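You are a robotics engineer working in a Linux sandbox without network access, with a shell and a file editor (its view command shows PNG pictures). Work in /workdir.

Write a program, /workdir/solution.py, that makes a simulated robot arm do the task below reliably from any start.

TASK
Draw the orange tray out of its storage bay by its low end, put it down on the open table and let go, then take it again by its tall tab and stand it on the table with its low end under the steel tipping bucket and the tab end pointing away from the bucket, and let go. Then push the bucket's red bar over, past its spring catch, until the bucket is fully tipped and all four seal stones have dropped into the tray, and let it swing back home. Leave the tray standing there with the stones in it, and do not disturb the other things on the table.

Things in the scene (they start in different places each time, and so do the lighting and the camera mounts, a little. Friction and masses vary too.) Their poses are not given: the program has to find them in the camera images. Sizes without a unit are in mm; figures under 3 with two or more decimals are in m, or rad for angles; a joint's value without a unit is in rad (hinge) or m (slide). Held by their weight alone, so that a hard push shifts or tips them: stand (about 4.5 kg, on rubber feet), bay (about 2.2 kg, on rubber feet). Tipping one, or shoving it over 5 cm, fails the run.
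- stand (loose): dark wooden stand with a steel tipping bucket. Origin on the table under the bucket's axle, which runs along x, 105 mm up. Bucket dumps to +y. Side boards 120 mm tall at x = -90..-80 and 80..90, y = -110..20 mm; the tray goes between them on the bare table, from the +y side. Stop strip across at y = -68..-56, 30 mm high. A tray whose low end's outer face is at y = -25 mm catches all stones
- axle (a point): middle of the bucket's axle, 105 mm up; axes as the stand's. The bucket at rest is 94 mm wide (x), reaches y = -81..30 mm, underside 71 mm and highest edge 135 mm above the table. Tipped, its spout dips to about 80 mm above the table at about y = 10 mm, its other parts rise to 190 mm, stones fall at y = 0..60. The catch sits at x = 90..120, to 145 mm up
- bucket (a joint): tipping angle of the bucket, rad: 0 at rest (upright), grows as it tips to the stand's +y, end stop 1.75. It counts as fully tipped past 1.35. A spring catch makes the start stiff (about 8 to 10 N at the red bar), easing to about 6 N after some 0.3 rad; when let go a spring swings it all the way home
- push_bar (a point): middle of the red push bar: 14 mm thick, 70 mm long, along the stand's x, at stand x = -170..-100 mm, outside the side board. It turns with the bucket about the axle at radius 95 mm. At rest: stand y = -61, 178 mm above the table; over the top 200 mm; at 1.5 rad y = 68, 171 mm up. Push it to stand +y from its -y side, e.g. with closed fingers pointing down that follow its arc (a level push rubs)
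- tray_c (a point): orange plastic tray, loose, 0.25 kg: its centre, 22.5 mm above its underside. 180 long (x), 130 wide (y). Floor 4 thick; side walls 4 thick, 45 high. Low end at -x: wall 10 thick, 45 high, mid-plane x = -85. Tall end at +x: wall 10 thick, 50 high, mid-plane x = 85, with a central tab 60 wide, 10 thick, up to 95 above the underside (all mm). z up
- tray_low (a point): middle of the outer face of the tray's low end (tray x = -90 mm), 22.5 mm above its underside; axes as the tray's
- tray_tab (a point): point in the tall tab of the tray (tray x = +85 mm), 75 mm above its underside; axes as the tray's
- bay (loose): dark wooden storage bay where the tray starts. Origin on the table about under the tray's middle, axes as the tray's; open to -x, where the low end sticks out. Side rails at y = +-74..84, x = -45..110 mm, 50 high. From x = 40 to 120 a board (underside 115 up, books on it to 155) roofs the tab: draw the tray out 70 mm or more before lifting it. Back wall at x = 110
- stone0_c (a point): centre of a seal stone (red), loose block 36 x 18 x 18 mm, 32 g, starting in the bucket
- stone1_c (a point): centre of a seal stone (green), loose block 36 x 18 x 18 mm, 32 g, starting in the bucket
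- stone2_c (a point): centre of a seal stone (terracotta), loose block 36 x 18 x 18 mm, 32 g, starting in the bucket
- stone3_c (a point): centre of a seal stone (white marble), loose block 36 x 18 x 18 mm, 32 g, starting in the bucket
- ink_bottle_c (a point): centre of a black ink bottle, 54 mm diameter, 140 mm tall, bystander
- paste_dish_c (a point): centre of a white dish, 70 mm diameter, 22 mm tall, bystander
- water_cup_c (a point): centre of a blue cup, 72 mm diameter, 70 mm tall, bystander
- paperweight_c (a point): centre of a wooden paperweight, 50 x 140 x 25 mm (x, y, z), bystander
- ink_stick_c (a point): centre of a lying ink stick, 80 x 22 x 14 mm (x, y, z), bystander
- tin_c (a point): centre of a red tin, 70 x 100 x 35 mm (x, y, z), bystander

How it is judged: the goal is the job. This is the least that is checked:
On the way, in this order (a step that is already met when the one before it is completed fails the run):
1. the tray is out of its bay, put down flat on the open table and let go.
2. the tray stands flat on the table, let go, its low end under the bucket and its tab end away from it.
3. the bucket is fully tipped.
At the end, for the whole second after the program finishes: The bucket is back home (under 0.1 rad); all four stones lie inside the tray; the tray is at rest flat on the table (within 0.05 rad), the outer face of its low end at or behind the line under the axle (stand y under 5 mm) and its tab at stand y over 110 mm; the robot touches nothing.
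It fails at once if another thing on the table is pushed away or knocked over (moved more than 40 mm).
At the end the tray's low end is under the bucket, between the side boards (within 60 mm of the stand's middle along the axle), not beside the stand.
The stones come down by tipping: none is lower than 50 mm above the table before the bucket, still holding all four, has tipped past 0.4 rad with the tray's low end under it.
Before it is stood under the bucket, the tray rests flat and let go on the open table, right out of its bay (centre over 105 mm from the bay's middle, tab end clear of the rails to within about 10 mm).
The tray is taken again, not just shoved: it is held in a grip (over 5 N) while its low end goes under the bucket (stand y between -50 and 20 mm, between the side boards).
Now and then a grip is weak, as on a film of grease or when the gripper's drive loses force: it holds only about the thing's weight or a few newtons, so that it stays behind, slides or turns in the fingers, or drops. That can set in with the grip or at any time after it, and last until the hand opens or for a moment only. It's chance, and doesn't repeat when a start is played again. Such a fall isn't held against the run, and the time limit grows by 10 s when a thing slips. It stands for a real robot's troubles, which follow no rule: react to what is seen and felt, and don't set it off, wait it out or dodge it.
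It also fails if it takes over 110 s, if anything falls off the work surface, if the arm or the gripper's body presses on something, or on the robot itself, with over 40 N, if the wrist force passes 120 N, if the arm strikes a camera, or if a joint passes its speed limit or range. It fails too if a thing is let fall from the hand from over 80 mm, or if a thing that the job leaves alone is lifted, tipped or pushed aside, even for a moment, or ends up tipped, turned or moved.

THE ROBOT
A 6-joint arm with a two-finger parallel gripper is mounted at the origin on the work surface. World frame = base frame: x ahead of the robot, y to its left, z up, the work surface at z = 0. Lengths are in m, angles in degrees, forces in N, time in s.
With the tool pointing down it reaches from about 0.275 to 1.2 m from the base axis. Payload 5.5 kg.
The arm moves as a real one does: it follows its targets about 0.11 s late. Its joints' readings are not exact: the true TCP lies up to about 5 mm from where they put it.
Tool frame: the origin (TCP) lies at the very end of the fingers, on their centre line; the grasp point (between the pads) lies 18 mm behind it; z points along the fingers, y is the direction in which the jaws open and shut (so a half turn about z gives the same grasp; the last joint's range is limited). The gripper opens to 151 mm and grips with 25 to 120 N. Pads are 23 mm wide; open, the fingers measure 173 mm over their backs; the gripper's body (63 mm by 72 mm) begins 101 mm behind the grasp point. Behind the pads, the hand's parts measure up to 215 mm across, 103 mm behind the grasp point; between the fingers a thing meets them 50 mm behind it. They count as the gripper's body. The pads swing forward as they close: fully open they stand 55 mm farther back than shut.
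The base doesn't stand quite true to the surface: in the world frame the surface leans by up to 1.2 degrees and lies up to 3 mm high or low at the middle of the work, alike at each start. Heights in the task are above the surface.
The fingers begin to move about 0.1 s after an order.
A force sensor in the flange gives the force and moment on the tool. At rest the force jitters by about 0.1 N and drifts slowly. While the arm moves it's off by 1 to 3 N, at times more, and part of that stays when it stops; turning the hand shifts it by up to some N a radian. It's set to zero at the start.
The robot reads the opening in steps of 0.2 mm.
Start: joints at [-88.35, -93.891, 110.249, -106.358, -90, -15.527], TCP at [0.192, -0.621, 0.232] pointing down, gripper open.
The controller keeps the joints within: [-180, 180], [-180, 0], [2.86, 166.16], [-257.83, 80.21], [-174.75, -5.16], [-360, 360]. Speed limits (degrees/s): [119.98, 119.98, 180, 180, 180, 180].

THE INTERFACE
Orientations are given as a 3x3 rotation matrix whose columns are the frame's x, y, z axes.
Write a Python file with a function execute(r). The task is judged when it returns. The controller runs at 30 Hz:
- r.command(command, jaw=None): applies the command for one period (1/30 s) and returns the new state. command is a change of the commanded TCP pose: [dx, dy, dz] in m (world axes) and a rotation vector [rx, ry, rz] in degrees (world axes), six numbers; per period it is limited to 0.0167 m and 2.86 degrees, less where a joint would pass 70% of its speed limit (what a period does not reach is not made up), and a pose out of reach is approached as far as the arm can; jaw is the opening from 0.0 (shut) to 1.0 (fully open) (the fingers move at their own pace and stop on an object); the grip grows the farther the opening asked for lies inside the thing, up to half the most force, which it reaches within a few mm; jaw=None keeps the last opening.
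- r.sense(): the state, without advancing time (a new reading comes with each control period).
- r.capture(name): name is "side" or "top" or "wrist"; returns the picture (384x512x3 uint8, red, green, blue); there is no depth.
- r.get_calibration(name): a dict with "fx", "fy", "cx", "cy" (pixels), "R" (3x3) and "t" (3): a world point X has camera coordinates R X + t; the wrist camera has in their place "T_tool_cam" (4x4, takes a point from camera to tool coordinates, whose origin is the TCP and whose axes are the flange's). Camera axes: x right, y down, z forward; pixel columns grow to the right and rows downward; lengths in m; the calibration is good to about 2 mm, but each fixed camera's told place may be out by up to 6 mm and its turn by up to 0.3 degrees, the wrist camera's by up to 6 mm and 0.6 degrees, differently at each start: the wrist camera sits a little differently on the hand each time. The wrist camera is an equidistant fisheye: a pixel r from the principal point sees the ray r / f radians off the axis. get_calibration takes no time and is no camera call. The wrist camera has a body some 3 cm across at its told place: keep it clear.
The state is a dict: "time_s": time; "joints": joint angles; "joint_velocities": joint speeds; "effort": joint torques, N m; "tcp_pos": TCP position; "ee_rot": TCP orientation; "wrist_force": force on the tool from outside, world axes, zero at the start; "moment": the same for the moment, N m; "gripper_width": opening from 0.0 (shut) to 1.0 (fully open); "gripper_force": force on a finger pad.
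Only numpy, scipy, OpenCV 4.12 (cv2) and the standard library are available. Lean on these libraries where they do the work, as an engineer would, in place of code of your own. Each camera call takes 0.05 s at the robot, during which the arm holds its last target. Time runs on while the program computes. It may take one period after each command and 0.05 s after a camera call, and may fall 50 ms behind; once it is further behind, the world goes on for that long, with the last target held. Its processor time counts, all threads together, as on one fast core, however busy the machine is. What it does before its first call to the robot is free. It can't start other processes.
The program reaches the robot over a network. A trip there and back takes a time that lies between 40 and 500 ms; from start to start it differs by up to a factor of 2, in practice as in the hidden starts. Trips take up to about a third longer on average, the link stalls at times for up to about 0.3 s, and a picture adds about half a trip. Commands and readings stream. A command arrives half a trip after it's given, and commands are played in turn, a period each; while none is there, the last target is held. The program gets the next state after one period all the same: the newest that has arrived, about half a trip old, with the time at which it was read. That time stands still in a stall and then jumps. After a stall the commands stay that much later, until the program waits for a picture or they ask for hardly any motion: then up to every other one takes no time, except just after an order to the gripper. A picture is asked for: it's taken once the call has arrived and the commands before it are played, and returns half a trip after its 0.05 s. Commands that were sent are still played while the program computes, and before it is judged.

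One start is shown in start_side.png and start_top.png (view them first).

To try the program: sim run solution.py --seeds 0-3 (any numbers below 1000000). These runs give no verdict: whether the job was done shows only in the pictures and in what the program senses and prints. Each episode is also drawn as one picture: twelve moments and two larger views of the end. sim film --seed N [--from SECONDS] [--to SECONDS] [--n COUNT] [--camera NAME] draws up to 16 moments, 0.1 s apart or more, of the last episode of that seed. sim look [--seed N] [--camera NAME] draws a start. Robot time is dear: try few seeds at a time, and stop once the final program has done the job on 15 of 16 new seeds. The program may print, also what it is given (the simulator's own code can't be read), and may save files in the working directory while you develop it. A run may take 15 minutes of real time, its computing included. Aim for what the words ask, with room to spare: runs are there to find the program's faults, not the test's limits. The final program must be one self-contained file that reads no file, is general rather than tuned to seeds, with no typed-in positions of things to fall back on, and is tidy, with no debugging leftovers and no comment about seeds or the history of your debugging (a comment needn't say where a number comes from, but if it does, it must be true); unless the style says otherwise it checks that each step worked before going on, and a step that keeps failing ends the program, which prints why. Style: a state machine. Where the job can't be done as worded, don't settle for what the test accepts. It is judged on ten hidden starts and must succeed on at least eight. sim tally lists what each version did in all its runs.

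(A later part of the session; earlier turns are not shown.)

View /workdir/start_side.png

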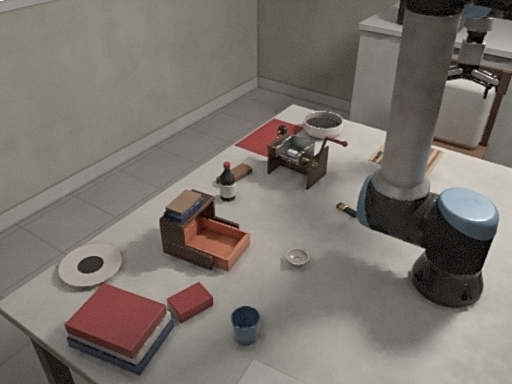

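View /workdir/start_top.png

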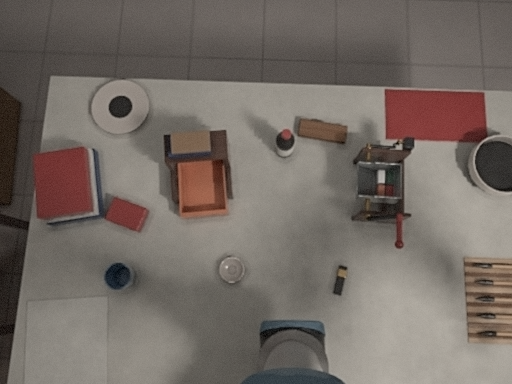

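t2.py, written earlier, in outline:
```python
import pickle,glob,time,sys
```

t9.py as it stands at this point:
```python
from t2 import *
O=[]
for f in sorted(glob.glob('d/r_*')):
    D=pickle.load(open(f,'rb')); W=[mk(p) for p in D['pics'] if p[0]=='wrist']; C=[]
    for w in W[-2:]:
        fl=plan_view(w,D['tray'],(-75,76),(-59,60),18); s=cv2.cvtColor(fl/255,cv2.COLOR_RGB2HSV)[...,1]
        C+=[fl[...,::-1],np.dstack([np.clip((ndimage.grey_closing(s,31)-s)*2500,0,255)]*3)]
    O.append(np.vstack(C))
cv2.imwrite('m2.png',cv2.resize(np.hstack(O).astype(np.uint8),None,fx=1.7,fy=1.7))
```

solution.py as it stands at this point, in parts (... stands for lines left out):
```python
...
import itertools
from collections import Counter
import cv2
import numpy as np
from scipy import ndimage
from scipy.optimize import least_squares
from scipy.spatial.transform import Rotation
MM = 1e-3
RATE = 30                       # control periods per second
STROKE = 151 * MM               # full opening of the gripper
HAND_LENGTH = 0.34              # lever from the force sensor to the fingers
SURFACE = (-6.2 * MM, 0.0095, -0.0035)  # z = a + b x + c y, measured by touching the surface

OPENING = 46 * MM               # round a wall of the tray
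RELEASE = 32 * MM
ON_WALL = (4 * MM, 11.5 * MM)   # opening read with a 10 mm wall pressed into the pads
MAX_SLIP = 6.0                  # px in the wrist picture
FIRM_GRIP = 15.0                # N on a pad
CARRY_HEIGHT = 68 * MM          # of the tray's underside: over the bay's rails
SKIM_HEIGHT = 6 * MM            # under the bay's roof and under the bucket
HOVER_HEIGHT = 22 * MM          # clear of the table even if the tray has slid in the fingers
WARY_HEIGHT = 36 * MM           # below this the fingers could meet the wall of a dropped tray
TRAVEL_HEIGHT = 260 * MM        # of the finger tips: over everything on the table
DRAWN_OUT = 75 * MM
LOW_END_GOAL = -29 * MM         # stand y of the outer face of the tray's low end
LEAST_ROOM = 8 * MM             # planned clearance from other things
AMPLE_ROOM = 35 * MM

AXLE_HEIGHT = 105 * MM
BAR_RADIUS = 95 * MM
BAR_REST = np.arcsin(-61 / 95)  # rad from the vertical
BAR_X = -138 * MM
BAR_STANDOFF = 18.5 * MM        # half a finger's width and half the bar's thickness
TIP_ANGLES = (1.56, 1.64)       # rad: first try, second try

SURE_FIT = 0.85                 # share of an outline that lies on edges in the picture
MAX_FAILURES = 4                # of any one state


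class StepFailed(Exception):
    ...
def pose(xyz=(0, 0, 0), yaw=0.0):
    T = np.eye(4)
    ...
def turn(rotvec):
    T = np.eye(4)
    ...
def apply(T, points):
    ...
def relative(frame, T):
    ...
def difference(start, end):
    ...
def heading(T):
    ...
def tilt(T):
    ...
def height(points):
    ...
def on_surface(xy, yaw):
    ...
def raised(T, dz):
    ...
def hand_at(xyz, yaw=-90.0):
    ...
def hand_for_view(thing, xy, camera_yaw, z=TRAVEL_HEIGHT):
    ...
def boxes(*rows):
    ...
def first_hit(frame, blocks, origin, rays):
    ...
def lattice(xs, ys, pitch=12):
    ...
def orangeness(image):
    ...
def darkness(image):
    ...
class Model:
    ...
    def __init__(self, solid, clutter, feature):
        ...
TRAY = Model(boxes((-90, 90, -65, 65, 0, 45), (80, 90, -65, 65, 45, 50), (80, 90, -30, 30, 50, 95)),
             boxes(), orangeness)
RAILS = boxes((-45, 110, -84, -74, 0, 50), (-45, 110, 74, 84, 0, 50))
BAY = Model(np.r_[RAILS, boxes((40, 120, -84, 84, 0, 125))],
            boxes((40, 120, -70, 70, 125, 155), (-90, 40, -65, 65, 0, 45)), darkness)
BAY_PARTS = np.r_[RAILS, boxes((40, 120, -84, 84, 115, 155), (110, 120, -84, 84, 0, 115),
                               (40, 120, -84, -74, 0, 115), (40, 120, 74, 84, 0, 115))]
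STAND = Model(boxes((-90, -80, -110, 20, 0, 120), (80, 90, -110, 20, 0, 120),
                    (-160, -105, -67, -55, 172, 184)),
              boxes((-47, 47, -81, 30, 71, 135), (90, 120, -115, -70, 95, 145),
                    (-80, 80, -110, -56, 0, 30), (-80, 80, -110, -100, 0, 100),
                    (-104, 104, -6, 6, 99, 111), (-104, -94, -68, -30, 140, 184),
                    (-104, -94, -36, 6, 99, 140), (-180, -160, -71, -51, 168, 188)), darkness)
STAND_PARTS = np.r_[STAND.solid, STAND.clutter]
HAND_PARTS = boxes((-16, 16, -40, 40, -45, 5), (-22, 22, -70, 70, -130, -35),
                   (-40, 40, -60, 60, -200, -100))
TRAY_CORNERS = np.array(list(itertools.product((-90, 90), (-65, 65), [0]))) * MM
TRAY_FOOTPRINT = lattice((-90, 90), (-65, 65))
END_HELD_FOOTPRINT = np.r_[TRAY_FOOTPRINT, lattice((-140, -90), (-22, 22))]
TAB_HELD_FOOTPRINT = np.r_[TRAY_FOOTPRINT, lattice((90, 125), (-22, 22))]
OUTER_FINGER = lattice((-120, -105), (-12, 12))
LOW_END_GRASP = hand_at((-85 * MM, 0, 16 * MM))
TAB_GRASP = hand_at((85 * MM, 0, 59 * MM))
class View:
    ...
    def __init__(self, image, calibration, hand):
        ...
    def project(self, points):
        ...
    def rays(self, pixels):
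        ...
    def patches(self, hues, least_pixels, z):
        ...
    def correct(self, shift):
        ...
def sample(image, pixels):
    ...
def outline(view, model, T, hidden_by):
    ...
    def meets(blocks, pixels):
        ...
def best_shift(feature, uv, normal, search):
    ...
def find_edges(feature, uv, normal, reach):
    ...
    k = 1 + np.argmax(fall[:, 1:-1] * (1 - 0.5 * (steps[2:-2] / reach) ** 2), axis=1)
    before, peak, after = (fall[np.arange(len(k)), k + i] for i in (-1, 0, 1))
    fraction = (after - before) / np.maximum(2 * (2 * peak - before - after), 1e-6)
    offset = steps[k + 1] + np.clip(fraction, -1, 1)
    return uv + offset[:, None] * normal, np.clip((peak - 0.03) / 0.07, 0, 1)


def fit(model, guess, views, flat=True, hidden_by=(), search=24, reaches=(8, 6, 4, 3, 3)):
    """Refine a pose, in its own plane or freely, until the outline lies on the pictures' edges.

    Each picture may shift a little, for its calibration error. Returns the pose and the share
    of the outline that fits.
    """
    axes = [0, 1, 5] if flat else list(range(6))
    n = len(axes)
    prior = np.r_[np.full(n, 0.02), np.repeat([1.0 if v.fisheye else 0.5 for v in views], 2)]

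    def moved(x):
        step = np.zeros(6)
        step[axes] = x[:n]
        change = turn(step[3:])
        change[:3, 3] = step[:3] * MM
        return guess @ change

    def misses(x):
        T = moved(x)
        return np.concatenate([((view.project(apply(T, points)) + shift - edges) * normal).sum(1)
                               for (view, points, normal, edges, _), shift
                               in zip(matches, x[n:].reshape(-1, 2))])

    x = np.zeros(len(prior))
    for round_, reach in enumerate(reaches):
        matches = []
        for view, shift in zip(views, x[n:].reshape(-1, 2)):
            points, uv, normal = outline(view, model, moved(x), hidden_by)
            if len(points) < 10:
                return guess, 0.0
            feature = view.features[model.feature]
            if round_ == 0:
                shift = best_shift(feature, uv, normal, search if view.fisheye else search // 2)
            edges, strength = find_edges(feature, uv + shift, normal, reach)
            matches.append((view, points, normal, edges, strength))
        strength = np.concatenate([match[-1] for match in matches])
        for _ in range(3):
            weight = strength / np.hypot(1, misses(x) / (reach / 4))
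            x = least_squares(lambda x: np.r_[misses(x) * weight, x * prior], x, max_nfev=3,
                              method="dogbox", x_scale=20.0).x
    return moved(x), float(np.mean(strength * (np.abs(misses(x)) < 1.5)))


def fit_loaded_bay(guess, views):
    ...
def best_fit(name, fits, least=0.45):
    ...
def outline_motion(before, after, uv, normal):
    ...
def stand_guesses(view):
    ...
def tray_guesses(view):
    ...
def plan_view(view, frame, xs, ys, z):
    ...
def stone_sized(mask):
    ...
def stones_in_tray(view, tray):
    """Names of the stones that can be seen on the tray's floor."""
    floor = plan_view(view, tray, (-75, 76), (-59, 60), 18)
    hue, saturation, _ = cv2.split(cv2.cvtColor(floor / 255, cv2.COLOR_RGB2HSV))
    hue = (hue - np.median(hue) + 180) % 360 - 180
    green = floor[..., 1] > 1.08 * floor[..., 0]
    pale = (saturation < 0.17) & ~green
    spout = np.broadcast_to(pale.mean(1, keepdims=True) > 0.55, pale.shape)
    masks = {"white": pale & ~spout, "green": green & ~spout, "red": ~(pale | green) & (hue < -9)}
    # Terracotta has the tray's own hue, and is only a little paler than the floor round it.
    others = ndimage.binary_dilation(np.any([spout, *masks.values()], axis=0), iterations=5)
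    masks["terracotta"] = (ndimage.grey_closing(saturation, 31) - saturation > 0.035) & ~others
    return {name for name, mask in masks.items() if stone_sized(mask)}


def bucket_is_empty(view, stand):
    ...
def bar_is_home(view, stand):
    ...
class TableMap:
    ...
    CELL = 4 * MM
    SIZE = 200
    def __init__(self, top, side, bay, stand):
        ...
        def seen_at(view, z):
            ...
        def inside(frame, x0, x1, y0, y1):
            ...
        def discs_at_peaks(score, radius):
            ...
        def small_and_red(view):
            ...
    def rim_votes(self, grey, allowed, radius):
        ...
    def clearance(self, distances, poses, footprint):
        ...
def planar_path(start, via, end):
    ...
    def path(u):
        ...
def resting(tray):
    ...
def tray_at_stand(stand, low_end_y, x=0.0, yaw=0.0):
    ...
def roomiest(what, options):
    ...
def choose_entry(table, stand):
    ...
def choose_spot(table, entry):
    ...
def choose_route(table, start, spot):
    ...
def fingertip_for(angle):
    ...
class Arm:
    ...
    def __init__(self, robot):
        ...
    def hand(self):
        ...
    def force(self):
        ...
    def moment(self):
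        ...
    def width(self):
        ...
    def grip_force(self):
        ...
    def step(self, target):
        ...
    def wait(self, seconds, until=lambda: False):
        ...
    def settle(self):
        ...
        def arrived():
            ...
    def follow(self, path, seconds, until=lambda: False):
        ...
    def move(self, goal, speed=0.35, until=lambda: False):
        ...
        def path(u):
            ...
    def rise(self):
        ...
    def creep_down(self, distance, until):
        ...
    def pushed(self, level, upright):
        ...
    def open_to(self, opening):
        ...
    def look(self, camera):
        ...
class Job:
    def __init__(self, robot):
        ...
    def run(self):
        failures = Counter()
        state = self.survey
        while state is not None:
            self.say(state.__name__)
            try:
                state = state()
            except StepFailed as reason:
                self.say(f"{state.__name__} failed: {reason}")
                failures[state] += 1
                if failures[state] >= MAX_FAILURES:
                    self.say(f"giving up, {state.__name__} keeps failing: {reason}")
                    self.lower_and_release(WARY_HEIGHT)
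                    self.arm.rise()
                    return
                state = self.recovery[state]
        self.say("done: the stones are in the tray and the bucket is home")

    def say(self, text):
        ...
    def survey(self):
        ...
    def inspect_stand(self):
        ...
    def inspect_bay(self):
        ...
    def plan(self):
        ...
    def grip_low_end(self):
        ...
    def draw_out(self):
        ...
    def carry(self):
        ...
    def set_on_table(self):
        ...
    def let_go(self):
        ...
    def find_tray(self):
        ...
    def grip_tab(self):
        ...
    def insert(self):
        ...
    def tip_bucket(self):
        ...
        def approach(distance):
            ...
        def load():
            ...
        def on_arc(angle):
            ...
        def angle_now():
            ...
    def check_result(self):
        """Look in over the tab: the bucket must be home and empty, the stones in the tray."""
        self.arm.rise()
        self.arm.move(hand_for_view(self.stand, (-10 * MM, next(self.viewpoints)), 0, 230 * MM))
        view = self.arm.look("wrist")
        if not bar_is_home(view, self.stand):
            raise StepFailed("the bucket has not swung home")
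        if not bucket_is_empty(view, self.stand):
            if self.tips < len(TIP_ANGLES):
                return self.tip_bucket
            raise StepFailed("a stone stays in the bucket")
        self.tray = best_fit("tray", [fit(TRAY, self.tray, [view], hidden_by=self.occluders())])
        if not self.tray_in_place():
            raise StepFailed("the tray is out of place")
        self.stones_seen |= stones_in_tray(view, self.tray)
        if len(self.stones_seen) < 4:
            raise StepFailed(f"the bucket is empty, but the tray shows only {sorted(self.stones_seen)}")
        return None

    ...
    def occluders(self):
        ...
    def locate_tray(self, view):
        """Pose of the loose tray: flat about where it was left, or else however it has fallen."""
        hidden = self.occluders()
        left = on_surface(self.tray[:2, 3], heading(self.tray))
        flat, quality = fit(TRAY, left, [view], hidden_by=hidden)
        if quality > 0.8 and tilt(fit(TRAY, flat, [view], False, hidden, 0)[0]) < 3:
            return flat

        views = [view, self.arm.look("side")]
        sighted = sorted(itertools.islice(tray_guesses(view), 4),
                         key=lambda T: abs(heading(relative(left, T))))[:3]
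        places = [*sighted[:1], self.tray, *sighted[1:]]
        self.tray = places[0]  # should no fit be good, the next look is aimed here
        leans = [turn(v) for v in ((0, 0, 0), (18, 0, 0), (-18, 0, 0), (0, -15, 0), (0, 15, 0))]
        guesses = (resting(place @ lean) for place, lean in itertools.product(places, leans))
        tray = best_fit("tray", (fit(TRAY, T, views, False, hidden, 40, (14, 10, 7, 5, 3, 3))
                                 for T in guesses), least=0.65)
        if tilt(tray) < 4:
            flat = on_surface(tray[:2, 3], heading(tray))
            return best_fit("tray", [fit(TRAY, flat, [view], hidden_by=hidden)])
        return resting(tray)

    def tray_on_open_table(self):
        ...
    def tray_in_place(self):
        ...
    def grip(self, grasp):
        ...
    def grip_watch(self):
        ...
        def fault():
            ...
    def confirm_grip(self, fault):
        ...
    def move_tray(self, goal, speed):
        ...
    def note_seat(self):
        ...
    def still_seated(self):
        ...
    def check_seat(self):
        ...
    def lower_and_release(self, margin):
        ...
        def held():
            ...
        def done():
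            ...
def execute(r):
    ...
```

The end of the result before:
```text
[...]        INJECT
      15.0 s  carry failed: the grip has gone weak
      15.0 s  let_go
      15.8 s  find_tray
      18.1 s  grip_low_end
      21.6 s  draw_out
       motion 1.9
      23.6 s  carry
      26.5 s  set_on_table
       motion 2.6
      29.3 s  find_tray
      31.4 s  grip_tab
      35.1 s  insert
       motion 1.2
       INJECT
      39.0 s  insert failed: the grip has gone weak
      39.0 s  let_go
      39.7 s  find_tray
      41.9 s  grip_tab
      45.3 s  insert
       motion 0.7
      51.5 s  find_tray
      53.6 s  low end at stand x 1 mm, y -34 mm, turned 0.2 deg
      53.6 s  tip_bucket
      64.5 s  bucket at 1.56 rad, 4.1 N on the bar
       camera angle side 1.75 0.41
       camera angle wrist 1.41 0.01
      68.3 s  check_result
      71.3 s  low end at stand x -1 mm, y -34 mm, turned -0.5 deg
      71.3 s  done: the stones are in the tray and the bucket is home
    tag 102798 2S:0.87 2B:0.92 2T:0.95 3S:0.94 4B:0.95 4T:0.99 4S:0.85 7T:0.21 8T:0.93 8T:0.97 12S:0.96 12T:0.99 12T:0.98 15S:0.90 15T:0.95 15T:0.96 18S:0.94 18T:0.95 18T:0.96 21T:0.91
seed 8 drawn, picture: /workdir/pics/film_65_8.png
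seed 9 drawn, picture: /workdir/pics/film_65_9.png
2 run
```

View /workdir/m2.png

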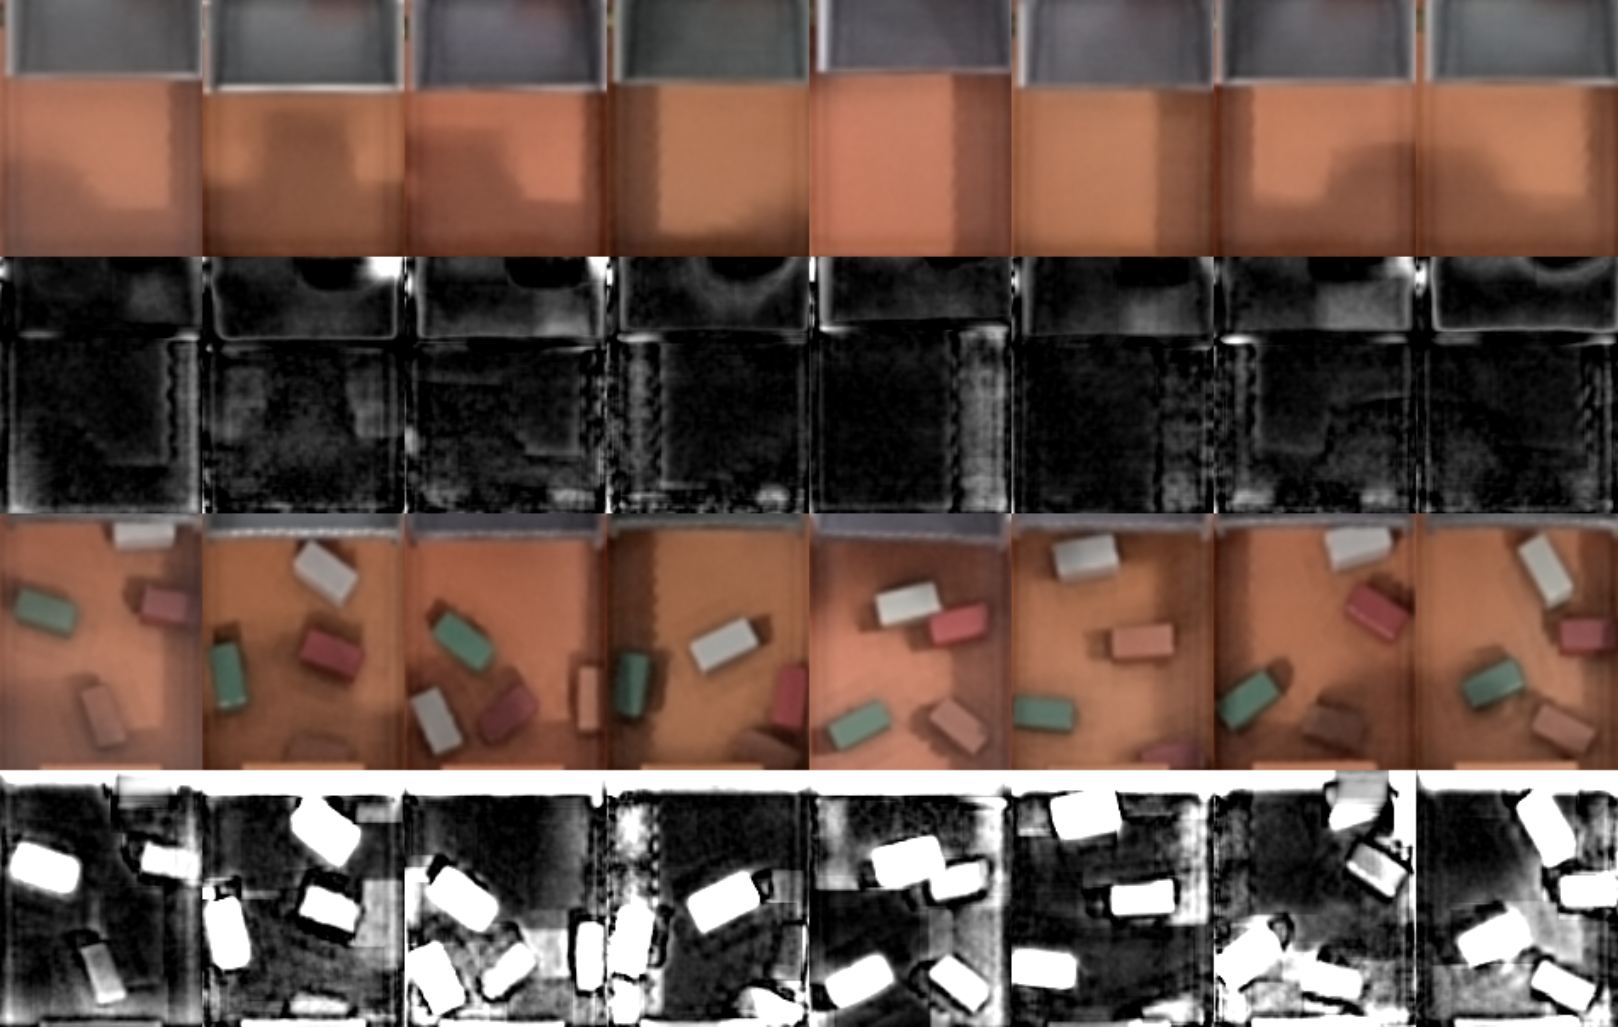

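```bash
cd /workdir; cat > t9.py <<'E'
from t2 import *
for f in sorted(glob.glob('d/r_*')):
    D=pickle.load(open(f,'rb')); W=[mk(p) for p in D['pics'] if p[0]=='wrist']; C=[]
    pre=[w for w in W if w.hand[2,3]>.3][-1]
    for w in (pre,W[-1]):
        fl=plan_view(w,D['tray'],(-75,76),(-59,60),18); h,s,_=cv2.split(cv2.cvtColor(fl/255,cv2.COLOR_RGB2HSV)); h=(h-np.median(h[60:])+180)%360-180
        o=ndimage.binary_dilation((s<.25)|(abs(h)>9),iterations=5)
        d=(cv2.medianBlur((255*s).astype(np.uint8),45)/255-s)*~o
        C.append([round(float(np.sort(ndimage.grey_opening(d,k).ravel())[-120]),3) for k in (7,9,11)])
    print(f,C)
E
python3 t9.py; (cat solution.py wrap.txt; echo "TIP_ANGLES=(1.81,)") > dev.py; sim run dev.py --seeds 10 | tail -9;  python3 - <<'E'
from t2 import *
import os
D=pickle.load(open(max(glob.glob('d/r_*'),key=os.path.getmtime),'rb'))
S=[s for s in D['st'] if s['gripper_width']*151<2 and s['tcp_pos'][2]<.19]; Y=np.array([apply(np.linalg.inv(D['stand']),s['tcp_pos'])[1] for s in S]); k=Y.argmax()
for s,y in list(zip(S,Y))[:k+1]:
    if y>Y[k]-.02 and y<Y[k]-.00005: print(round(float(np.arcsin(np.sin(BAR_REST+1.81)+(y-Y[k])/.095)-BAR_REST),2),round(float(-(s['moment']-S[20]['moment'])@D['stand'][:3,0]/.34),1),end=' | ')
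E
```

```text
d/r_102798.pk [[0.033, 0.031, 0.028], [0.065, 0.054, 0.052]]
d/r_107006.pk [[0.022, 0.02, 0.014], [0.041, 0.034, 0.034]]
d/r_117338.pk [[0.017, 0.012, 0.009], [0.109, 0.101, 0.101]]
d/r_127308.pk [[0.047, 0.042, 0.036], [0.033, 0.025, 0.02]]
d/r_130470.pk [[0.052, 0.047, 0.037], [0.12, 0.114, 0.103]]
d/r_31653.pk [[0.072, 0.062, 0.053], [0.072, 0.058, 0.044]]
      37.4 s  low end at stand x 4 mm, y -27 mm, turned -1.2 deg
      37.4 s  tip_bucket
      47.8 s  bucket at 1.81 rad, 9.9 N on the bar
      50.7 s  check_result
      53.8 s  low end at stand x 4 mm, y -28 mm, turned -1.4 deg
      53.8 s  done: the stones are in the tray and the bucket is home
    tag 50300 2S:0.13 2S:0.81 2S:0.16 2S:0.78 2S:0.16 2S:0.81 2B:0.85 2T:0.89 3S:0.77 4B:0.92 4T:0.98 4S:0.56 8S:0.68 8T:0.84 8T:0.95 11S:0.64 11T:0.89 11T:0.89 12T:0.90
seed 10 drawn, picture: /workdir/pics/film_66_10.png
1 run
1.46 4.3 | 1.48 4.4 | 1.5 4.3 | 1.52 4.4 | 1.53 4.4 | 1.55 4.4 | 1.56 4.3 | 1.57 4.3 | 1.59 4.4 | 1.6 4.4 | 1.61 4.4 | 1.62 4.4 | 1.63 4.4 | 1.65 4.4 | 1.67 4.4 | 1.67 4.4 | 1.69 4.5 | 1.69 4.4 | 1.7 4.4 | 1.72 4.3 | 1.73 4.5 | 1.74 4.4 | 1.74 4.5 | 1.75 4.3 | 1.76 4.4 | 1.77 4.3 | 1.78 4.4 | 1.78 4.3 | 1.79 4.4 | 1.79 4.3 | 1.8 5.8 | 1.8 6.9 | 1.8 7.6 | 1.8 8.2 | 1.81 8.3 | 1.81 8.7 | 1.81 9.4 | 
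Traceback (most recent call last):
  File "/workdir/t9.py", line 4, in <module>
    pre=[w for w in W if w.hand[2,3]>.3][-1]
        ~~~~~~~~~~~~~~~~~~~~~~~~~~~~~~~~^^^^
IndexError: list index out of range
```

```bash
cd /workdir; python3 - <<'E'
exec(open('ed.py').read())
between("    # Terracotta has","    return {name for","")
rep('''"""Names of the stones that can be seen on the tray's floor."""''','''"""Names of the stones seen in the tray; the terracotta one is too like the tray to tell."""''')
rep('''        if len(self.stones_seen) < 4:
            raise StepFailed(f"the bucket is empty, but the tray shows only {sorted(self.stones_seen)}")''','''        unseen = {"red", "green", "white"} - self.stones_seen
        if unseen:
            raise StepFailed(f"the bucket is empty, but not seen in the tray: {sorted(unseen)}")''')
rep('"done: the stones are in the tray and the bucket is home"','"done: the bucket is empty and home, the tray stands under it with stones in it"')
rep("BAR_X = -138 * MM\n","BAR_X = -137 * MM               # stand x at which the fingers push\n")
rep("DRAWN_OUT = 75 * MM\n","DRAWN_OUT = 75 * MM             # from the middle of the bay, before lifting\n")
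rep("RELEASE = 32 * MM\n","RELEASE = 32 * MM               # to let go of it\n")
rep('''fit(model, guess, views, flat=True''','''fit(model, guess, views, flat=True''')
rep("fit(TRAY, flat, [view], False, hidden, 0)[0]) < 3:\n            return flat","fit(TRAY, flat, [view], False, hidden, search=0)[0]) < 3:\n            return flat")
rep("views, False, hidden, 40, (14, 10, 7, 5, 3, 3))\n                                 for T in guesses)","views, False, hidden, search=40,\n                                     reaches=(14, 10, 7, 5, 3, 3)) for T in guesses)")
save()
E
awk 'length>104{print FILENAME": "FNR": "length}' solution.py; sed -n '1,50p;385,900p' solution.py
```

```text
"""Take the tray from its bay, stand it under the tipping bucket and tip the stones into it.

A state machine (class Job). Each state does one step, checks it and returns the next state.
A failed step leads to the state named in Job.recovery; one that keeps failing ends the program.
Things are found by fitting the outlines of box models to the pictures.
Poses are 4x4 matrices in the world frame; lengths are in m, angles in degrees unless noted.
"""
import itertools
from collections import Counter

import cv2
import numpy as np
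from scipy import ndimage
from scipy.optimize import least_squares
from scipy.spatial.transform import Rotation

MM = 1e-3
RATE = 30                       # control periods per second
STROKE = 151 * MM               # full opening of the gripper
HAND_LENGTH = 0.34              # lever from the force sensor to the fingers
SURFACE = (-6.2 * MM, 0.0095, -0.0035)  # z = a + b x + c y, measured by touching the surface

OPENING = 46 * MM               # round a wall of the tray
RELEASE = 32 * MM               # to let go of it
ON_WALL = (4 * MM, 11.5 * MM)   # opening read with a 10 mm wall pressed into the pads
MAX_SLIP = 6.0                  # px in the wrist picture
FIRM_GRIP = 15.0                # N on a pad
CARRY_HEIGHT = 68 * MM          # of the tray's underside: over the bay's rails
SKIM_HEIGHT = 6 * MM            # under the bay's roof and under the bucket
HOVER_HEIGHT = 22 * MM          # clear of the table even if the tray has slid in the fingers
WARY_HEIGHT = 36 * MM           # below this the fingers could meet the wall of a dropped tray
TRAVEL_HEIGHT = 260 * MM        # of the finger tips: over everything on the table
DRAWN_OUT = 75 * MM             # from the middle of the bay, before lifting
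LOW_END_GOAL = -29 * MM         # stand y of the outer face of the tray's low end
LEAST_ROOM = 8 * MM             # planned clearance from other things
AMPLE_ROOM = 35 * MM

AXLE_HEIGHT = 105 * MM
BAR_RADIUS = 95 * MM
BAR_REST = np.arcsin(-61 / 95)  # rad from the vertical
BAR_X = -137 * MM               # stand x at which the fingers push
BAR_STANDOFF = 18.5 * MM        # half a finger's width and half the bar's thickness
TIP_ANGLES = (1.56, 1.64)       # rad: first try, second try

SURE_FIT = 0.85                 # share of an outline that lies on edges in the picture
MAX_FAILURES = 4                # of any one state


class StepFailed(Exception):
    """A step did not work; the message says why."""
def plan_view(view, frame, xs, ys, z):
    """A rectangle (in mm) of a frame as seen from straight above, one pixel to the mm."""
    grid = np.dstack(np.broadcast_arrays(*np.ogrid[xs[0]:xs[1], ys[0]:ys[1]], z)) * MM
    return sample(view.image, view.project(apply(frame, grid)))


def stone_sized(mask):
    return ndimage.binary_opening(mask, np.ones((7, 7))).sum() > 120


def stones_in_tray(view, tray):
    """Names of the stones seen in the tray; the terracotta one is too like the tray to tell."""
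    floor = plan_view(view, tray, (-75, 76), (-59, 60), 18)
    hue, saturation, _ = cv2.split(cv2.cvtColor(floor / 255, cv2.COLOR_RGB2HSV))
    hue = (hue - np.median(hue) + 180) % 360 - 180
    green = floor[..., 1] > 1.08 * floor[..., 0]
    pale = (saturation < 0.17) & ~green
    spout = np.broadcast_to(pale.mean(1, keepdims=True) > 0.55, pale.shape)
    masks = {"white": pale & ~spout, "green": green & ~spout, "red": ~(pale | green) & (hue < -9)}
    return {name for name, mask in masks.items() if stone_sized(mask)}


def bucket_is_empty(view, stand):
    """True if the bucket shows only steel: nothing coloured and nothing white."""
    bed = plan_view(view, stand, (-36, 37), (-66, 6), 92)
    bed /= np.median(bed, axis=(0, 1))
    return not stone_sized((np.ptp(bed, axis=2) > 0.25) | (bed.mean(2) > 1.5))


def bar_is_home(view, stand):
    strip = plan_view(view, stand, (-160, -110), (-77, -44), 178)
    return np.mean((strip[..., 0] > 1.35 * strip[..., 1]).sum(1) > 8) > 0.7


class TableMap:
    """Distances to the things on the table, all of them and the tall ones, seen from above.

    Things are told by colour and shape, since shadows are as dark and as sharp as some of them.
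    """
    CELL = 4 * MM
    SIZE = 200

    def __init__(self, top, side, bay, stand):
        self.corner = (bay[:2, 3] + stand[:2, 3]) / 2 - self.CELL * self.SIZE / 2
        cells = np.indices((self.SIZE, self.SIZE)).transpose(1, 2, 0)
        ground = np.dstack([self.corner + self.CELL * cells, np.zeros(cells.shape[:2])])

        def seen_at(view, z):
            image = sample(view.image, view.project(ground + (0, 0, z)))
            return image / np.median(image, axis=(0, 1))

        def inside(frame, x0, x1, y0, y1):
            x, y, _ = apply(np.linalg.inv(frame), ground).transpose(2, 0, 1) / MM
            return (x > x0) & (x < x1) & (y > y0) & (y < y1)

        def discs_at_peaks(score, radius):
            return self.CELL * ndimage.distance_transform_edt(score < 0.93 * score.max()) < radius

        rays = ground.reshape(-1, 3) - top.origin
        known = np.minimum(first_hit(bay, np.r_[BAY_PARTS, TRAY.solid], top.origin, rays),
                           first_hit(stand, STAND_PARTS, top.origin, rays))
        other = ~ndimage.binary_dilation(np.isfinite(known).reshape(cells.shape[:2]), iterations=5)

        def small_and_red(view):
            red = ndimage.uniform_filter(seen_at(view, 135 * MM) @ (1, -1, 0), 4)
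            return np.minimum(red - ndimage.grey_opening(red, 10), 0.3)

        # The ink bottle: a red cap, in both views, straight above a dark shoulder.
        cap = small_and_red(top) * ndimage.maximum_filter(small_and_red(side), 7)
        shoulder = ndimage.uniform_filter(np.clip(0.9 - seen_at(top, 100 * MM).mean(2), 0, None), 11)
        apart = ~(inside(bay, -115, 145, -109, 109) | inside(stand, -205, 145, -135, 55))
        bottle = discs_at_peaks(cap * shoulder * apart, 27 * MM)

        image = seen_at(top, 15 * MM)
        grey = image.mean(2)
        coloured = np.ptp(image, axis=2) > 0.2 * image.max(2)
        slim_and_dark = grey < 0.6 * ndimage.grey_closing(grey, 11)
        things = ndimage.binary_opening((coloured | slim_and_dark) & other, np.ones((3, 3)))
        bare = other & ~ndimage.binary_dilation(things | bottle, iterations=4)
        dish = discs_at_peaks(self.rim_votes(grey, bare, 35 * MM), 36 * MM)
        cup = things & (image[..., 2] > 1.4 * image[..., 0])

        tall = bottle | cup | inside(bay, 40, 120, -84, 84)
        things |= tall | dish | inside(bay, -45, 120, -84, 84)
        things |= inside(stand, -92, -80, -110, 20) | inside(stand, 80, 92, -110, 20)
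        tall |= inside(stand, -180, 120, -110, 30)
        self.to_any = self.CELL * ndimage.distance_transform_edt(~things)
        self.to_tall = self.CELL * ndimage.distance_transform_edt(~tall)

    def rim_votes(self, grey, allowed, radius):
        """For each cell, how much of a circle of this radius round it lies on edges."""
        slope = np.array(np.gradient(np.log(grey + 0.05)))
        votes = np.zeros_like(grey)
        for angle in np.linspace(0, 2 * np.pi, 24, endpoint=False):
            outward = np.array([np.cos(angle), np.sin(angle)])
            rim = np.minimum(np.abs(np.tensordot(outward, slope, 1)), 0.04) * allowed
            votes += ndimage.shift(rim, -outward * radius / self.CELL, order=0)
        return votes

    def clearance(self, distances, poses, footprint):
        points = np.concatenate([apply(T, footprint) for T in poses])
        cells = (points[:, :2] - self.corner) / self.CELL
        return ndimage.map_coordinates(distances, cells.T, order=1).min()


def planar_path(start, via, end):
    """Curve of flat poses, as a function of 0..1, from start to end and drawn towards via."""
    yaw = heading(relative(start, end))

    def path(u):
        xy = (1 - u) ** 2 * start[:2, 3] + 2 * u * (1 - u) * via + u ** 2 * end[:2, 3]
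        return on_surface(xy, heading(start) + u * yaw)
    return path


def resting(tray):
    """The tray shifted up or down so that its lowest corner is on the surface."""
    return raised(tray, -height(apply(tray, TRAY_CORNERS)).min())


def tray_at_stand(stand, low_end_y, x=0.0, yaw=0.0):
    """The tray with the middle of its low end at a point of the stand, facing in."""
    return stand @ pose((x, low_end_y, 0), 90 + yaw) @ pose((90 * MM, 0, 0))


def roomiest(what, options):
    """From (choice, clearance, cost) options, a cheap choice with ample clearance."""
    choice, room, _ = max(options, key=lambda o: (o[1] > LEAST_ROOM, min(o[1], AMPLE_ROOM) - o[2]))
    if room <= LEAST_ROOM:
        raise StepFailed(f"found no free {what}")
    return choice


def choose_entry(table, stand):
    """Pose from which the tray goes in between the side boards; askew if a thing is in line."""
    options = []
    for y, yaw in itertools.product(np.array([32, 40, 50]) * MM, range(-20, 21, 5)):
        entry = tray_at_stand(stand, y, yaw=yaw)
        room = table.clearance(table.to_any, [entry], TAB_HELD_FOOTPRINT)
        options.append((entry, room, 0.35 * MM * abs(yaw) - 0.01 * y))
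    return roomiest("way into the stand", options)


def choose_spot(table, entry):
    """Place on the open table with room for the hand at both ends, and a clear way to the entry."""
    options = []
    for back, aside in itertools.product(np.arange(50, 111, 15) * MM, np.arange(-150, 151, 15) * MM):
        spot = entry @ pose((back, aside, 0))
        on_the_way = [entry @ pose((u * back, u * aside, 0)) for u in (0.15, 0.3, 0.5, 0.75, 1.0)]
        room = min(table.clearance(table.to_any, on_the_way, TAB_HELD_FOOTPRINT),
                   table.clearance(table.to_any, [spot], END_HELD_FOOTPRINT),
                   table.clearance(table.to_tall, [spot], END_HELD_FOOTPRINT))
        options.append((spot, room, 0.05 * np.hypot(back, aside)))
    return roomiest("place to put the tray down", options)


def choose_route(table, start, spot):
    """Path to the spot that keeps the carried tray and the hand clear of the tall things."""
    middle = (start[:2, 3] + spot[:2, 3]) / 2
    options = []
    for offset in itertools.product(np.arange(-150, 151, 50) * MM, repeat=2):
        path = planar_path(start, middle + offset, spot)
        poses = map(path, np.linspace(0.1, 0.9, 9))
        room = table.clearance(table.to_tall, poses, END_HELD_FOOTPRINT)
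        options.append((path, room, 0.05 * np.hypot(*offset)))
    return roomiest("way to carry the tray", options)


def fingertip_for(angle):
    """Where, in the stand's frame, the shut fingers end when they hold the bucket at an angle (rad).

    The bar turns with the bucket, so it rolls down the finger on the way.
    """
    y = BAR_RADIUS * np.sin(BAR_REST + angle) - BAR_STANDOFF
    z = BAR_RADIUS * np.cos(BAR_REST + angle) + AXLE_HEIGHT - (27 - 5.5 * angle) * MM
    return np.array([BAR_X, y, z])


# ---------------------------------------------------------------- the arm

class Arm:
    """Streams smooth motions to the robot and keeps track of the pose last commanded."""

    def __init__(self, robot):
        self.robot = robot
        self.state = robot.sense()
        self.target = self.hand
        self.jaw = None

    @property
    def hand(self):
        T = pose(self.state["tcp_pos"])
        T[:3, :3] = self.state["ee_rot"]
        return T

    @property
    def force(self):
        return np.array(self.state["wrist_force"])

    @property
    def moment(self):
        return np.array(self.state["moment"])

    @property
    def width(self):
        return self.state["gripper_width"] * STROKE

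    @property
    def grip_force(self):
        return self.state["gripper_force"]

    def step(self, target):
        self.state = self.robot.command(difference(self.target, target), self.jaw)
        self.target, self.jaw = target, None

    def wait(self, seconds, until=lambda: False):
        """Hold still; True if the condition was met in time."""
        for _ in range(round(seconds * RATE)):
            self.step(self.target)
            if until():
                return True
        return False

    def settle(self):
        """Wait until the readings show the arm at its target."""
        def arrived():
            error = difference(self.hand, self.target)
            return np.linalg.norm(error[:3]) < 1.5 * MM and np.linalg.norm(error[3:]) < 0.3
        if not self.wait(2.0, arrived):
            self.target = self.hand

    def follow(self, path, seconds, until=lambda: False):
        """Run along path(0..1), easing in and out; True if the condition ended it early."""
        for u in np.sin(np.linspace(0, np.pi / 2, round(seconds * RATE) + 1)[1:]) ** 2:
            self.step(path(u))
            if until():
                return True
        return False

    def move(self, goal, speed=0.35, until=lambda: False):
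        """Straight move with the given top speed; True if the condition ended it early."""
        start, change = self.target, difference(self.target, goal)

        def path(u):
            T = turn(u * change[3:]) @ start
            T[:3, 3] = start[:3, 3] + u * change[:3]
            return T
        seconds = max(np.linalg.norm(change[:3]) / speed, np.linalg.norm(change[3:]) / 75)
        return self.follow(path, max(0.4, seconds * np.pi / 2), until)

    def rise(self):
        gap = TRAVEL_HEIGHT - height(self.target[:3, 3])
        if gap > 10 * MM:
            self.move(raised(self.target, gap))

    def creep_down(self, distance, until):
        """Sink with the target never more than 1.5 mm ahead of the readings, which bounds the
        force of a hard contact however late they arrive."""
        floor = self.target[2, 3] - distance
        for _ in range(10 * RATE):
            if until() or self.hand[2, 3] < floor + 0.7 * MM:
                return
            z = max(floor, self.hand[2, 3] - 1.5 * MM, self.target[2, 3] - 0.3 * MM)
            self.step(raised(self.target, min(0.0, z - self.target[2, 3])))

    def pushed(self, level, upright):
        """Condition met once the level or the upright force has changed by so much from now."""
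        rest = self.force
        return lambda: np.linalg.norm((self.force - rest) / (level, level, upright)) > 1

    def open_to(self, opening):
        """Order an opening; the fingers move during whatever comes next."""
        self.jaw = opening / STROKE

    def look(self, camera):
        if camera == "wrist":
            self.wait(0.3)
        image = self.robot.capture(camera)
        self.state = self.robot.sense()
        return View(image, self.robot.get_calibration(camera), self.hand)


# ---------------------------------------------------------------- the job

class Job:
    def __init__(self, robot):
        self.arm = Arm(robot)
        self.stand = self.bay = self.tray = None    # poses, as last seen or left
        self.fixed_views = None
        self.table = None
        self.spot = None            # where the tray is to be put down
        self.entry = None           # where it starts into the stand, in the stand's frame
        self.grasp = None           # the hand's pose in the tray's frame, while it is held
        self.seat = None            # wrist view of the tray in the hand, and its outline there
        self.put_down = False       # the tray has been put down on the open table
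        self.inserted = False       # the tray has been carried under the bucket in a firm grip
        self.tips = 0
        self.stones_seen = set()
        self.viewpoints = itertools.cycle((190 * MM, 270 * MM, 110 * MM))  # stand y, onto the stones
        self.recovery = {
            self.survey: self.survey,
            self.inspect_stand: self.inspect_stand,
            self.inspect_bay: self.inspect_bay,
            self.plan: self.survey,
            self.grip_low_end: self.let_go,
            self.draw_out: self.let_go,
            self.carry: self.let_go,
            self.set_on_table: self.let_go,
            self.let_go: self.let_go,
            self.find_tray: self.find_tray,
            self.grip_tab: self.let_go,
            self.insert: self.let_go,
            self.tip_bucket: self.find_tray,
            self.check_result: self.check_result,
        }

    def run(self):
        failures = Counter()
        state = self.survey
        while state is not None:
            self.say(state.__name__)
            try:
                state = state()
            except StepFailed as reason:
                self.say(f"{state.__name__} failed: {reason}")
                failures[state] += 1
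                if failures[state] >= MAX_FAILURES:
                    self.say(f"giving up, {state.__name__} keeps failing: {reason}")
                    self.lower_and_release(WARY_HEIGHT)
                    self.arm.rise()
                    return
                state = self.recovery[state]
        self.say("done: the bucket is empty and home, the tray stands under it with stones in it")

    def say(self, text):
        print(f"{self.arm.state['time_s']:6.1f} s  {text}")

    # ---- states

    def survey(self):
        """Find the stand and the bay with the fixed cameras."""
        views = self.fixed_views = top, _ = self.arm.look("top"), self.arm.look("side")
        self.stand = best_fit("stand", (fit(STAND, T, views) for T in stand_guesses(top)))
        self.bay = best_fit("tray in its bay", (fit_loaded_bay(T, views) for T in tray_guesses(top)))
        return self.inspect_stand

    def inspect_stand(self):
        self.arm.open_to(OPENING)
        self.arm.move(hand_for_view(self.stand, (-30 * MM, -35 * MM), -90, 290 * MM))
        self.stand = best_fit("stand", [fit(STAND, self.stand, [self.arm.look("wrist")])])
        return self.inspect_bay

    def inspect_bay(self):
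        self.arm.move(hand_for_view(self.bay, (-40 * MM, 0), -90))
        views = [self.arm.look("wrist")]
        self.bay = best_fit("bay", [fit(BAY, self.bay, views)])
        self.tray = best_fit("tray", [fit(TRAY, self.bay, views, hidden_by=self.occluders())])
        return self.plan

    def plan(self):
        """Map the table, in line with what the wrist camera saw, and find room for the tray."""
        top, side = self.fixed_views
        top.correct(self.stand[:3, 3] - fit(STAND, self.stand, [top])[0][:3, 3])
        self.table = TableMap(top, side, self.bay, self.stand)
        entry = choose_entry(self.table, self.stand)
        self.entry = relative(self.stand, entry)
        self.spot = choose_spot(self.table, entry)
        return self.grip_low_end

    def grip_low_end(self):
        self.grip(LOW_END_GRASP)
        return self.draw_out

    def draw_out(self):
        """Pull the tab out from under the roof, then lift the tray over the rails."""
        x, y, _ = relative(self.bay, self.tray)[:3, 3]
        outward = -self.bay[:3, 0]
        if x > -DRAWN_OUT and abs(y) < 40 * MM:
            self.move_tray(raised(self.tray, 2 * MM), 0.05)
            self.move_tray(pose((x + DRAWN_OUT) * outward) @ self.tray, 0.10)
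        self.note_seat()
        lifted = raised(on_surface(self.tray[:2, 3], heading(self.tray)), CARRY_HEIGHT)
        if abs(y) < 150 * MM:
            lifted = pose(np.clip(x + DRAWN_OUT + 20 * MM, 0, 20 * MM) * outward) @ lifted
        if tilt(self.tray) > 3:
            self.move_tray(raised(self.tray, 25 * MM), 0.08)
        self.move_tray(lifted, 0.12)
        self.check_seat()
        return self.carry

    def carry(self):
        path = choose_route(self.table, self.tray, self.spot)
        length = np.linalg.norm(difference(self.tray, self.spot)[:3])
        angle = abs(heading(relative(self.tray, self.spot)))
        fault = self.grip_watch()
        self.arm.follow(lambda u: raised(path(u), CARRY_HEIGHT) @ self.grasp,
                        max(0.5, length / 0.11, angle / 35), fault)
        self.confirm_grip(fault)
        self.move_tray(raised(self.spot, HOVER_HEIGHT), 0.12)
        return self.set_on_table

    def set_on_table(self):
        self.lower_and_release(SKIM_HEIGHT if self.still_seated() else HOVER_HEIGHT)
        self.put_down = True
        return self.find_tray

    def let_go(self):
        """After a failed grip or carry: lower the tray where it is and open the hand."""
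        self.lower_and_release(WARY_HEIGHT)
        return self.find_tray

    def find_tray(self):
        """See where the tray is, and go on with what that calls for."""
        self.arm.rise()
        self.arm.open_to(OPENING)
        if not self.put_down:
            self.arm.move(hand_for_view(self.tray, (-20 * MM, 0), -90))
            self.tray = self.locate_tray(self.arm.look("wrist"))
            return self.grip_low_end

        # Tray and stand in one picture: the camera's own error drops out between them.
        between = relative(self.stand, self.tray)[:2, 3] * (0.25, 0.5)
        self.arm.move(hand_for_view(self.stand, between, 0, 310 * MM))
        view = self.arm.look("wrist")
        self.stand = best_fit("stand", [fit(STAND, self.stand, [view], search=16,
                                            hidden_by=[(self.tray, TRAY.solid)])])
        self.tray = self.locate_tray(view)
        if self.inserted and self.tray_in_place():
            return self.tip_bucket
        if not self.inserted and not self.tray_on_open_table():
            self.put_down = False
            return self.grip_low_end
        return self.grip_tab

    def grip_tab(self):
        self.inserted = False
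        self.grip(TAB_GRASP)
        return self.insert

    def insert(self):
        """Line the tray up in front of the stand, carry its low end under the bucket, let go."""
        self.note_seat()
        self.move_tray(raised(self.tray, SKIM_HEIGHT), 0.05)
        self.move_tray(raised(self.stand @ self.entry, SKIM_HEIGHT), 0.10)
        self.check_seat()
        self.move_tray(raised(tray_at_stand(self.stand, LOW_END_GOAL), SKIM_HEIGHT), 0.07)
        self.lower_and_release(SKIM_HEIGHT)
        self.inserted = True
        return self.find_tray

    def tip_bucket(self):
        """Feel for the bar with shut fingers, push it round its arc, and lead it back."""
        arm = self.arm
        goal = TIP_ANGLES[min(self.tips, len(TIP_ANGLES) - 1)]
        self.tips += 1

        def approach(distance):
            """Hand pose on the tangent to the start of the arc, so that the finger does not rub."""
            tangent = np.array([0, np.cos(BAR_REST), -np.sin(BAR_REST)])
            return self.stand @ hand_at(fingertip_for(0) + distance * tangent)

        start = approach(-25 * MM)
        arm.open_to(1.5 * MM)
        arm.move(raised(start, 100 * MM))
        arm.move(start, 0.15)
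        arm.settle()
        unloaded = arm.moment

        def load():
            return (unloaded - arm.moment) @ self.stand[:3, 0] / HAND_LENGTH

        if not (arm.move(approach(20 * MM), 0.03, lambda: load() > 3)
                or arm.wait(0.6, lambda: load() > 3)):
            raise StepFailed("the fingers did not meet the bar")
        error = relative(self.stand, arm.hand)[:3, 3] - fingertip_for(0)

        def on_arc(angle):
            return self.stand @ hand_at(fingertip_for(angle) + error)

        def angle_now():
            y = relative(self.stand, arm.target)[1, 3] - error[1] + BAR_STANDOFF
            return np.arcsin(y / BAR_RADIUS) - BAR_REST

        first = angle_now()
        jammed = arm.follow(lambda u: on_arc(first + u * (goal - first)), 4.5, lambda: load() > 18)
        if not jammed:
            arm.wait(1.2)
        last, held = angle_now(), load()
        self.say(f"bucket at {last:.2f} rad, {held:.1f} N on the bar")
        arm.follow(lambda u: on_arc((1 - u) * last), 2.5)
        arm.move(start, 0.1)
        if last < 1.45 or held < 1.5:
            raise StepFailed("the bucket was not pushed fully over")
        return self.check_result

    def check_result(self):
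        """Look in over the tab: the bucket must be home and empty, the stones in the tray."""
        self.arm.rise()
        self.arm.move(hand_for_view(self.stand, (-10 * MM, next(self.viewpoints)), 0, 230 * MM))
        view = self.arm.look("wrist")
        if not bar_is_home(view, self.stand):
            raise StepFailed("the bucket has not swung home")
        if not bucket_is_empty(view, self.stand):
            if self.tips < len(TIP_ANGLES):
                return self.tip_bucket
            raise StepFailed("a stone stays in the bucket")
        self.tray = best_fit("tray", [fit(TRAY, self.tray, [view], hidden_by=self.occluders())])
        if not self.tray_in_place():
            raise StepFailed("the tray is out of place")
        self.stones_seen |= stones_in_tray(view, self.tray)
        unseen = {"red", "green", "white"} - self.stones_seen
        if unseen:
            raise StepFailed(f"the bucket is empty, but not seen in the tray: {sorted(unseen)}")
        return None

    # ---- seeing the tray
```

```bash
cd /workdir; python3 - <<'E'
exec(open('ed.py').read())
rep("HOVER_HEIGHT = 22 * MM          # clear of the table even if the tray has slid in the fingers\n","")
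rep("# under the bay's roof and under the bucket","# just clear of the table")
rep("raised(self.spot, HOVER_HEIGHT)","raised(self.spot, WARY_HEIGHT)")
rep('''        self.lower_and_release(SKIM_HEIGHT if self.still_seated() else HOVER_HEIGHT)
''','''        """Go gently until the wall could no longer fall out from between the fingers, then down."""
        margin = SKIM_HEIGHT if self.still_seated() else WARY_HEIGHT
        fault = self.grip_watch()
        self.arm.creep_down(9 * MM, fault)
        self.confirm_grip(fault)
        self.lower_and_release(margin)
''')
rep("low_end_y, x=0.0, yaw=0.0","low_end_y, yaw=0.0"); rep("pose((x, low_end_y, 0)","pose((0, low_end_y, 0)")
rep("at a point of the stand, facing in","on the stand's centre line, facing in")
rep("            self.let_go: self.let_go,\n","")
save()
E
sim run solution.py --seeds 100-105 > o1.txt; grep -E "^seed.*ran|peaks|failed|giving|done|low end|bucket at|Error|Trace|picture" o1.txt
```

```text
seed 100: ran (54.36 s, 1.31 s of it while the program computed)
  peaks (forces smoothed over 0.04 s; joint_speed as a share of its limit): {'wrist_N': 23.68, 'joint_speed': 0.45}
      36.4 s  low end at stand x 2 mm, y -35 mm, turned -0.2 deg
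      47.1 s  bucket at 1.56 rad, 4.0 N on the bar
      53.0 s  low end at stand x 3 mm, y -35 mm, turned -0.1 deg
      53.0 s  done: the bucket is empty and home, the tray stands under it with stones in it
seed 101: ran (74.41 s, 2.15 s of it while the program computed)
  peaks (forces smoothed over 0.04 s; joint_speed as a share of its limit): {'wrist_N': 11.14, 'joint_speed': 0.44}
      39.6 s  low end at stand x 3 mm, y -34 mm, turned -0.7 deg
      50.2 s  bucket at 1.56 rad, 4.2 N on the bar
      66.9 s  bucket at 1.64 rad, 4.3 N on the bar
      73.0 s  low end at stand x 6 mm, y -33 mm, turned -0.7 deg
      73.0 s  done: the bucket is empty and home, the tray stands under it with stones in it
seed 102: ran (79.27 s, 2.07 s of it while the program computed)
  peaks (forces smoothed over 0.04 s; joint_speed as a share of its limit): {'wrist_N': 11.39, 'joint_speed': 0.43}
      38.8 s  low end at stand x 1 mm, y -35 mm, turned -0.6 deg
      49.4 s  bucket at 1.56 rad, 3.9 N on the bar
      66.0 s  bucket at 1.64 rad, 4.0 N on the bar
      72.0 s  check_result failed: a stone stays in the bucket
      73.8 s  check_result failed: a stone stays in the bucket
      75.3 s  check_result failed: a stone stays in the bucket
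      76.8 s  check_result failed: a stone stays in the bucket
      76.8 s  giving up, check_result keeps failing: a stone stays in the bucket
seed 103: ran (55.35 s, 0.83 s of it while the program computed)
  peaks (forces smoothed over 0.04 s; joint_speed as a share of its limit): {'wrist_N': 12.12, 'joint_speed': 0.43}
      37.1 s  low end at stand x 0 mm, y -37 mm, turned -0.5 deg
      47.9 s  bucket at 1.56 rad, 4.4 N on the bar
      54.0 s  low end at stand x 1 mm, y -37 mm, turned -0.4 deg
      54.0 s  done: the bucket is empty and home, the tray stands under it with stones in it
seed 104: ran (76.38 s, 1.38 s of it while the program computed)
  peaks (forces smoothed over 0.04 s; joint_speed as a share of its limit): {'wrist_N': 11.54, 'joint_speed': 0.45}
      36.7 s  low end at stand x 5 mm, y -33 mm, turned 0.1 deg
      47.2 s  bucket at 1.56 rad, 4.1 N on the bar
      63.7 s  bucket at 1.64 rad, 4.1 N on the bar
      69.7 s  check_result failed: a stone stays in the bucket
      71.3 s  check_result failed: a stone stays in the bucket
      72.7 s  check_result failed: a stone stays in the bucket
      74.1 s  check_result failed: a stone stays in the bucket
      74.1 s  giving up, check_result keeps failing: a stone stays in the bucket
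seed 105: ran (58.11 s, 1.14 s of it while the program computed)
  peaks (forces smoothed over 0.04 s; joint_speed as a share of its limit): {'wrist_N': 13.52, 'joint_speed': 0.42}
      39.4 s  low end at stand x 4 mm, y -37 mm, turned 0.6 deg
      50.5 s  bucket at 1.56 rad, 4.2 N on the bar
      56.7 s  low end at stand x 6 mm, y -37 mm, turned 0.6 deg
      56.7 s  done: the bucket is empty and home, the tray stands under it with stones in it
seed 100 drawn, picture: /workdir/pics/film_72_100.png
seed 101 drawn, picture: /workdir/pics/film_72_101.png
seed 102 drawn, picture: /workdir/pics/film_72_102.png
seed 103 drawn, picture: /workdir/pics/film_72_103.png
seed 104 drawn, picture: /workdir/pics/film_72_104.png
seed 105 drawn, picture: /workdir/pics/film_72_105.png
```

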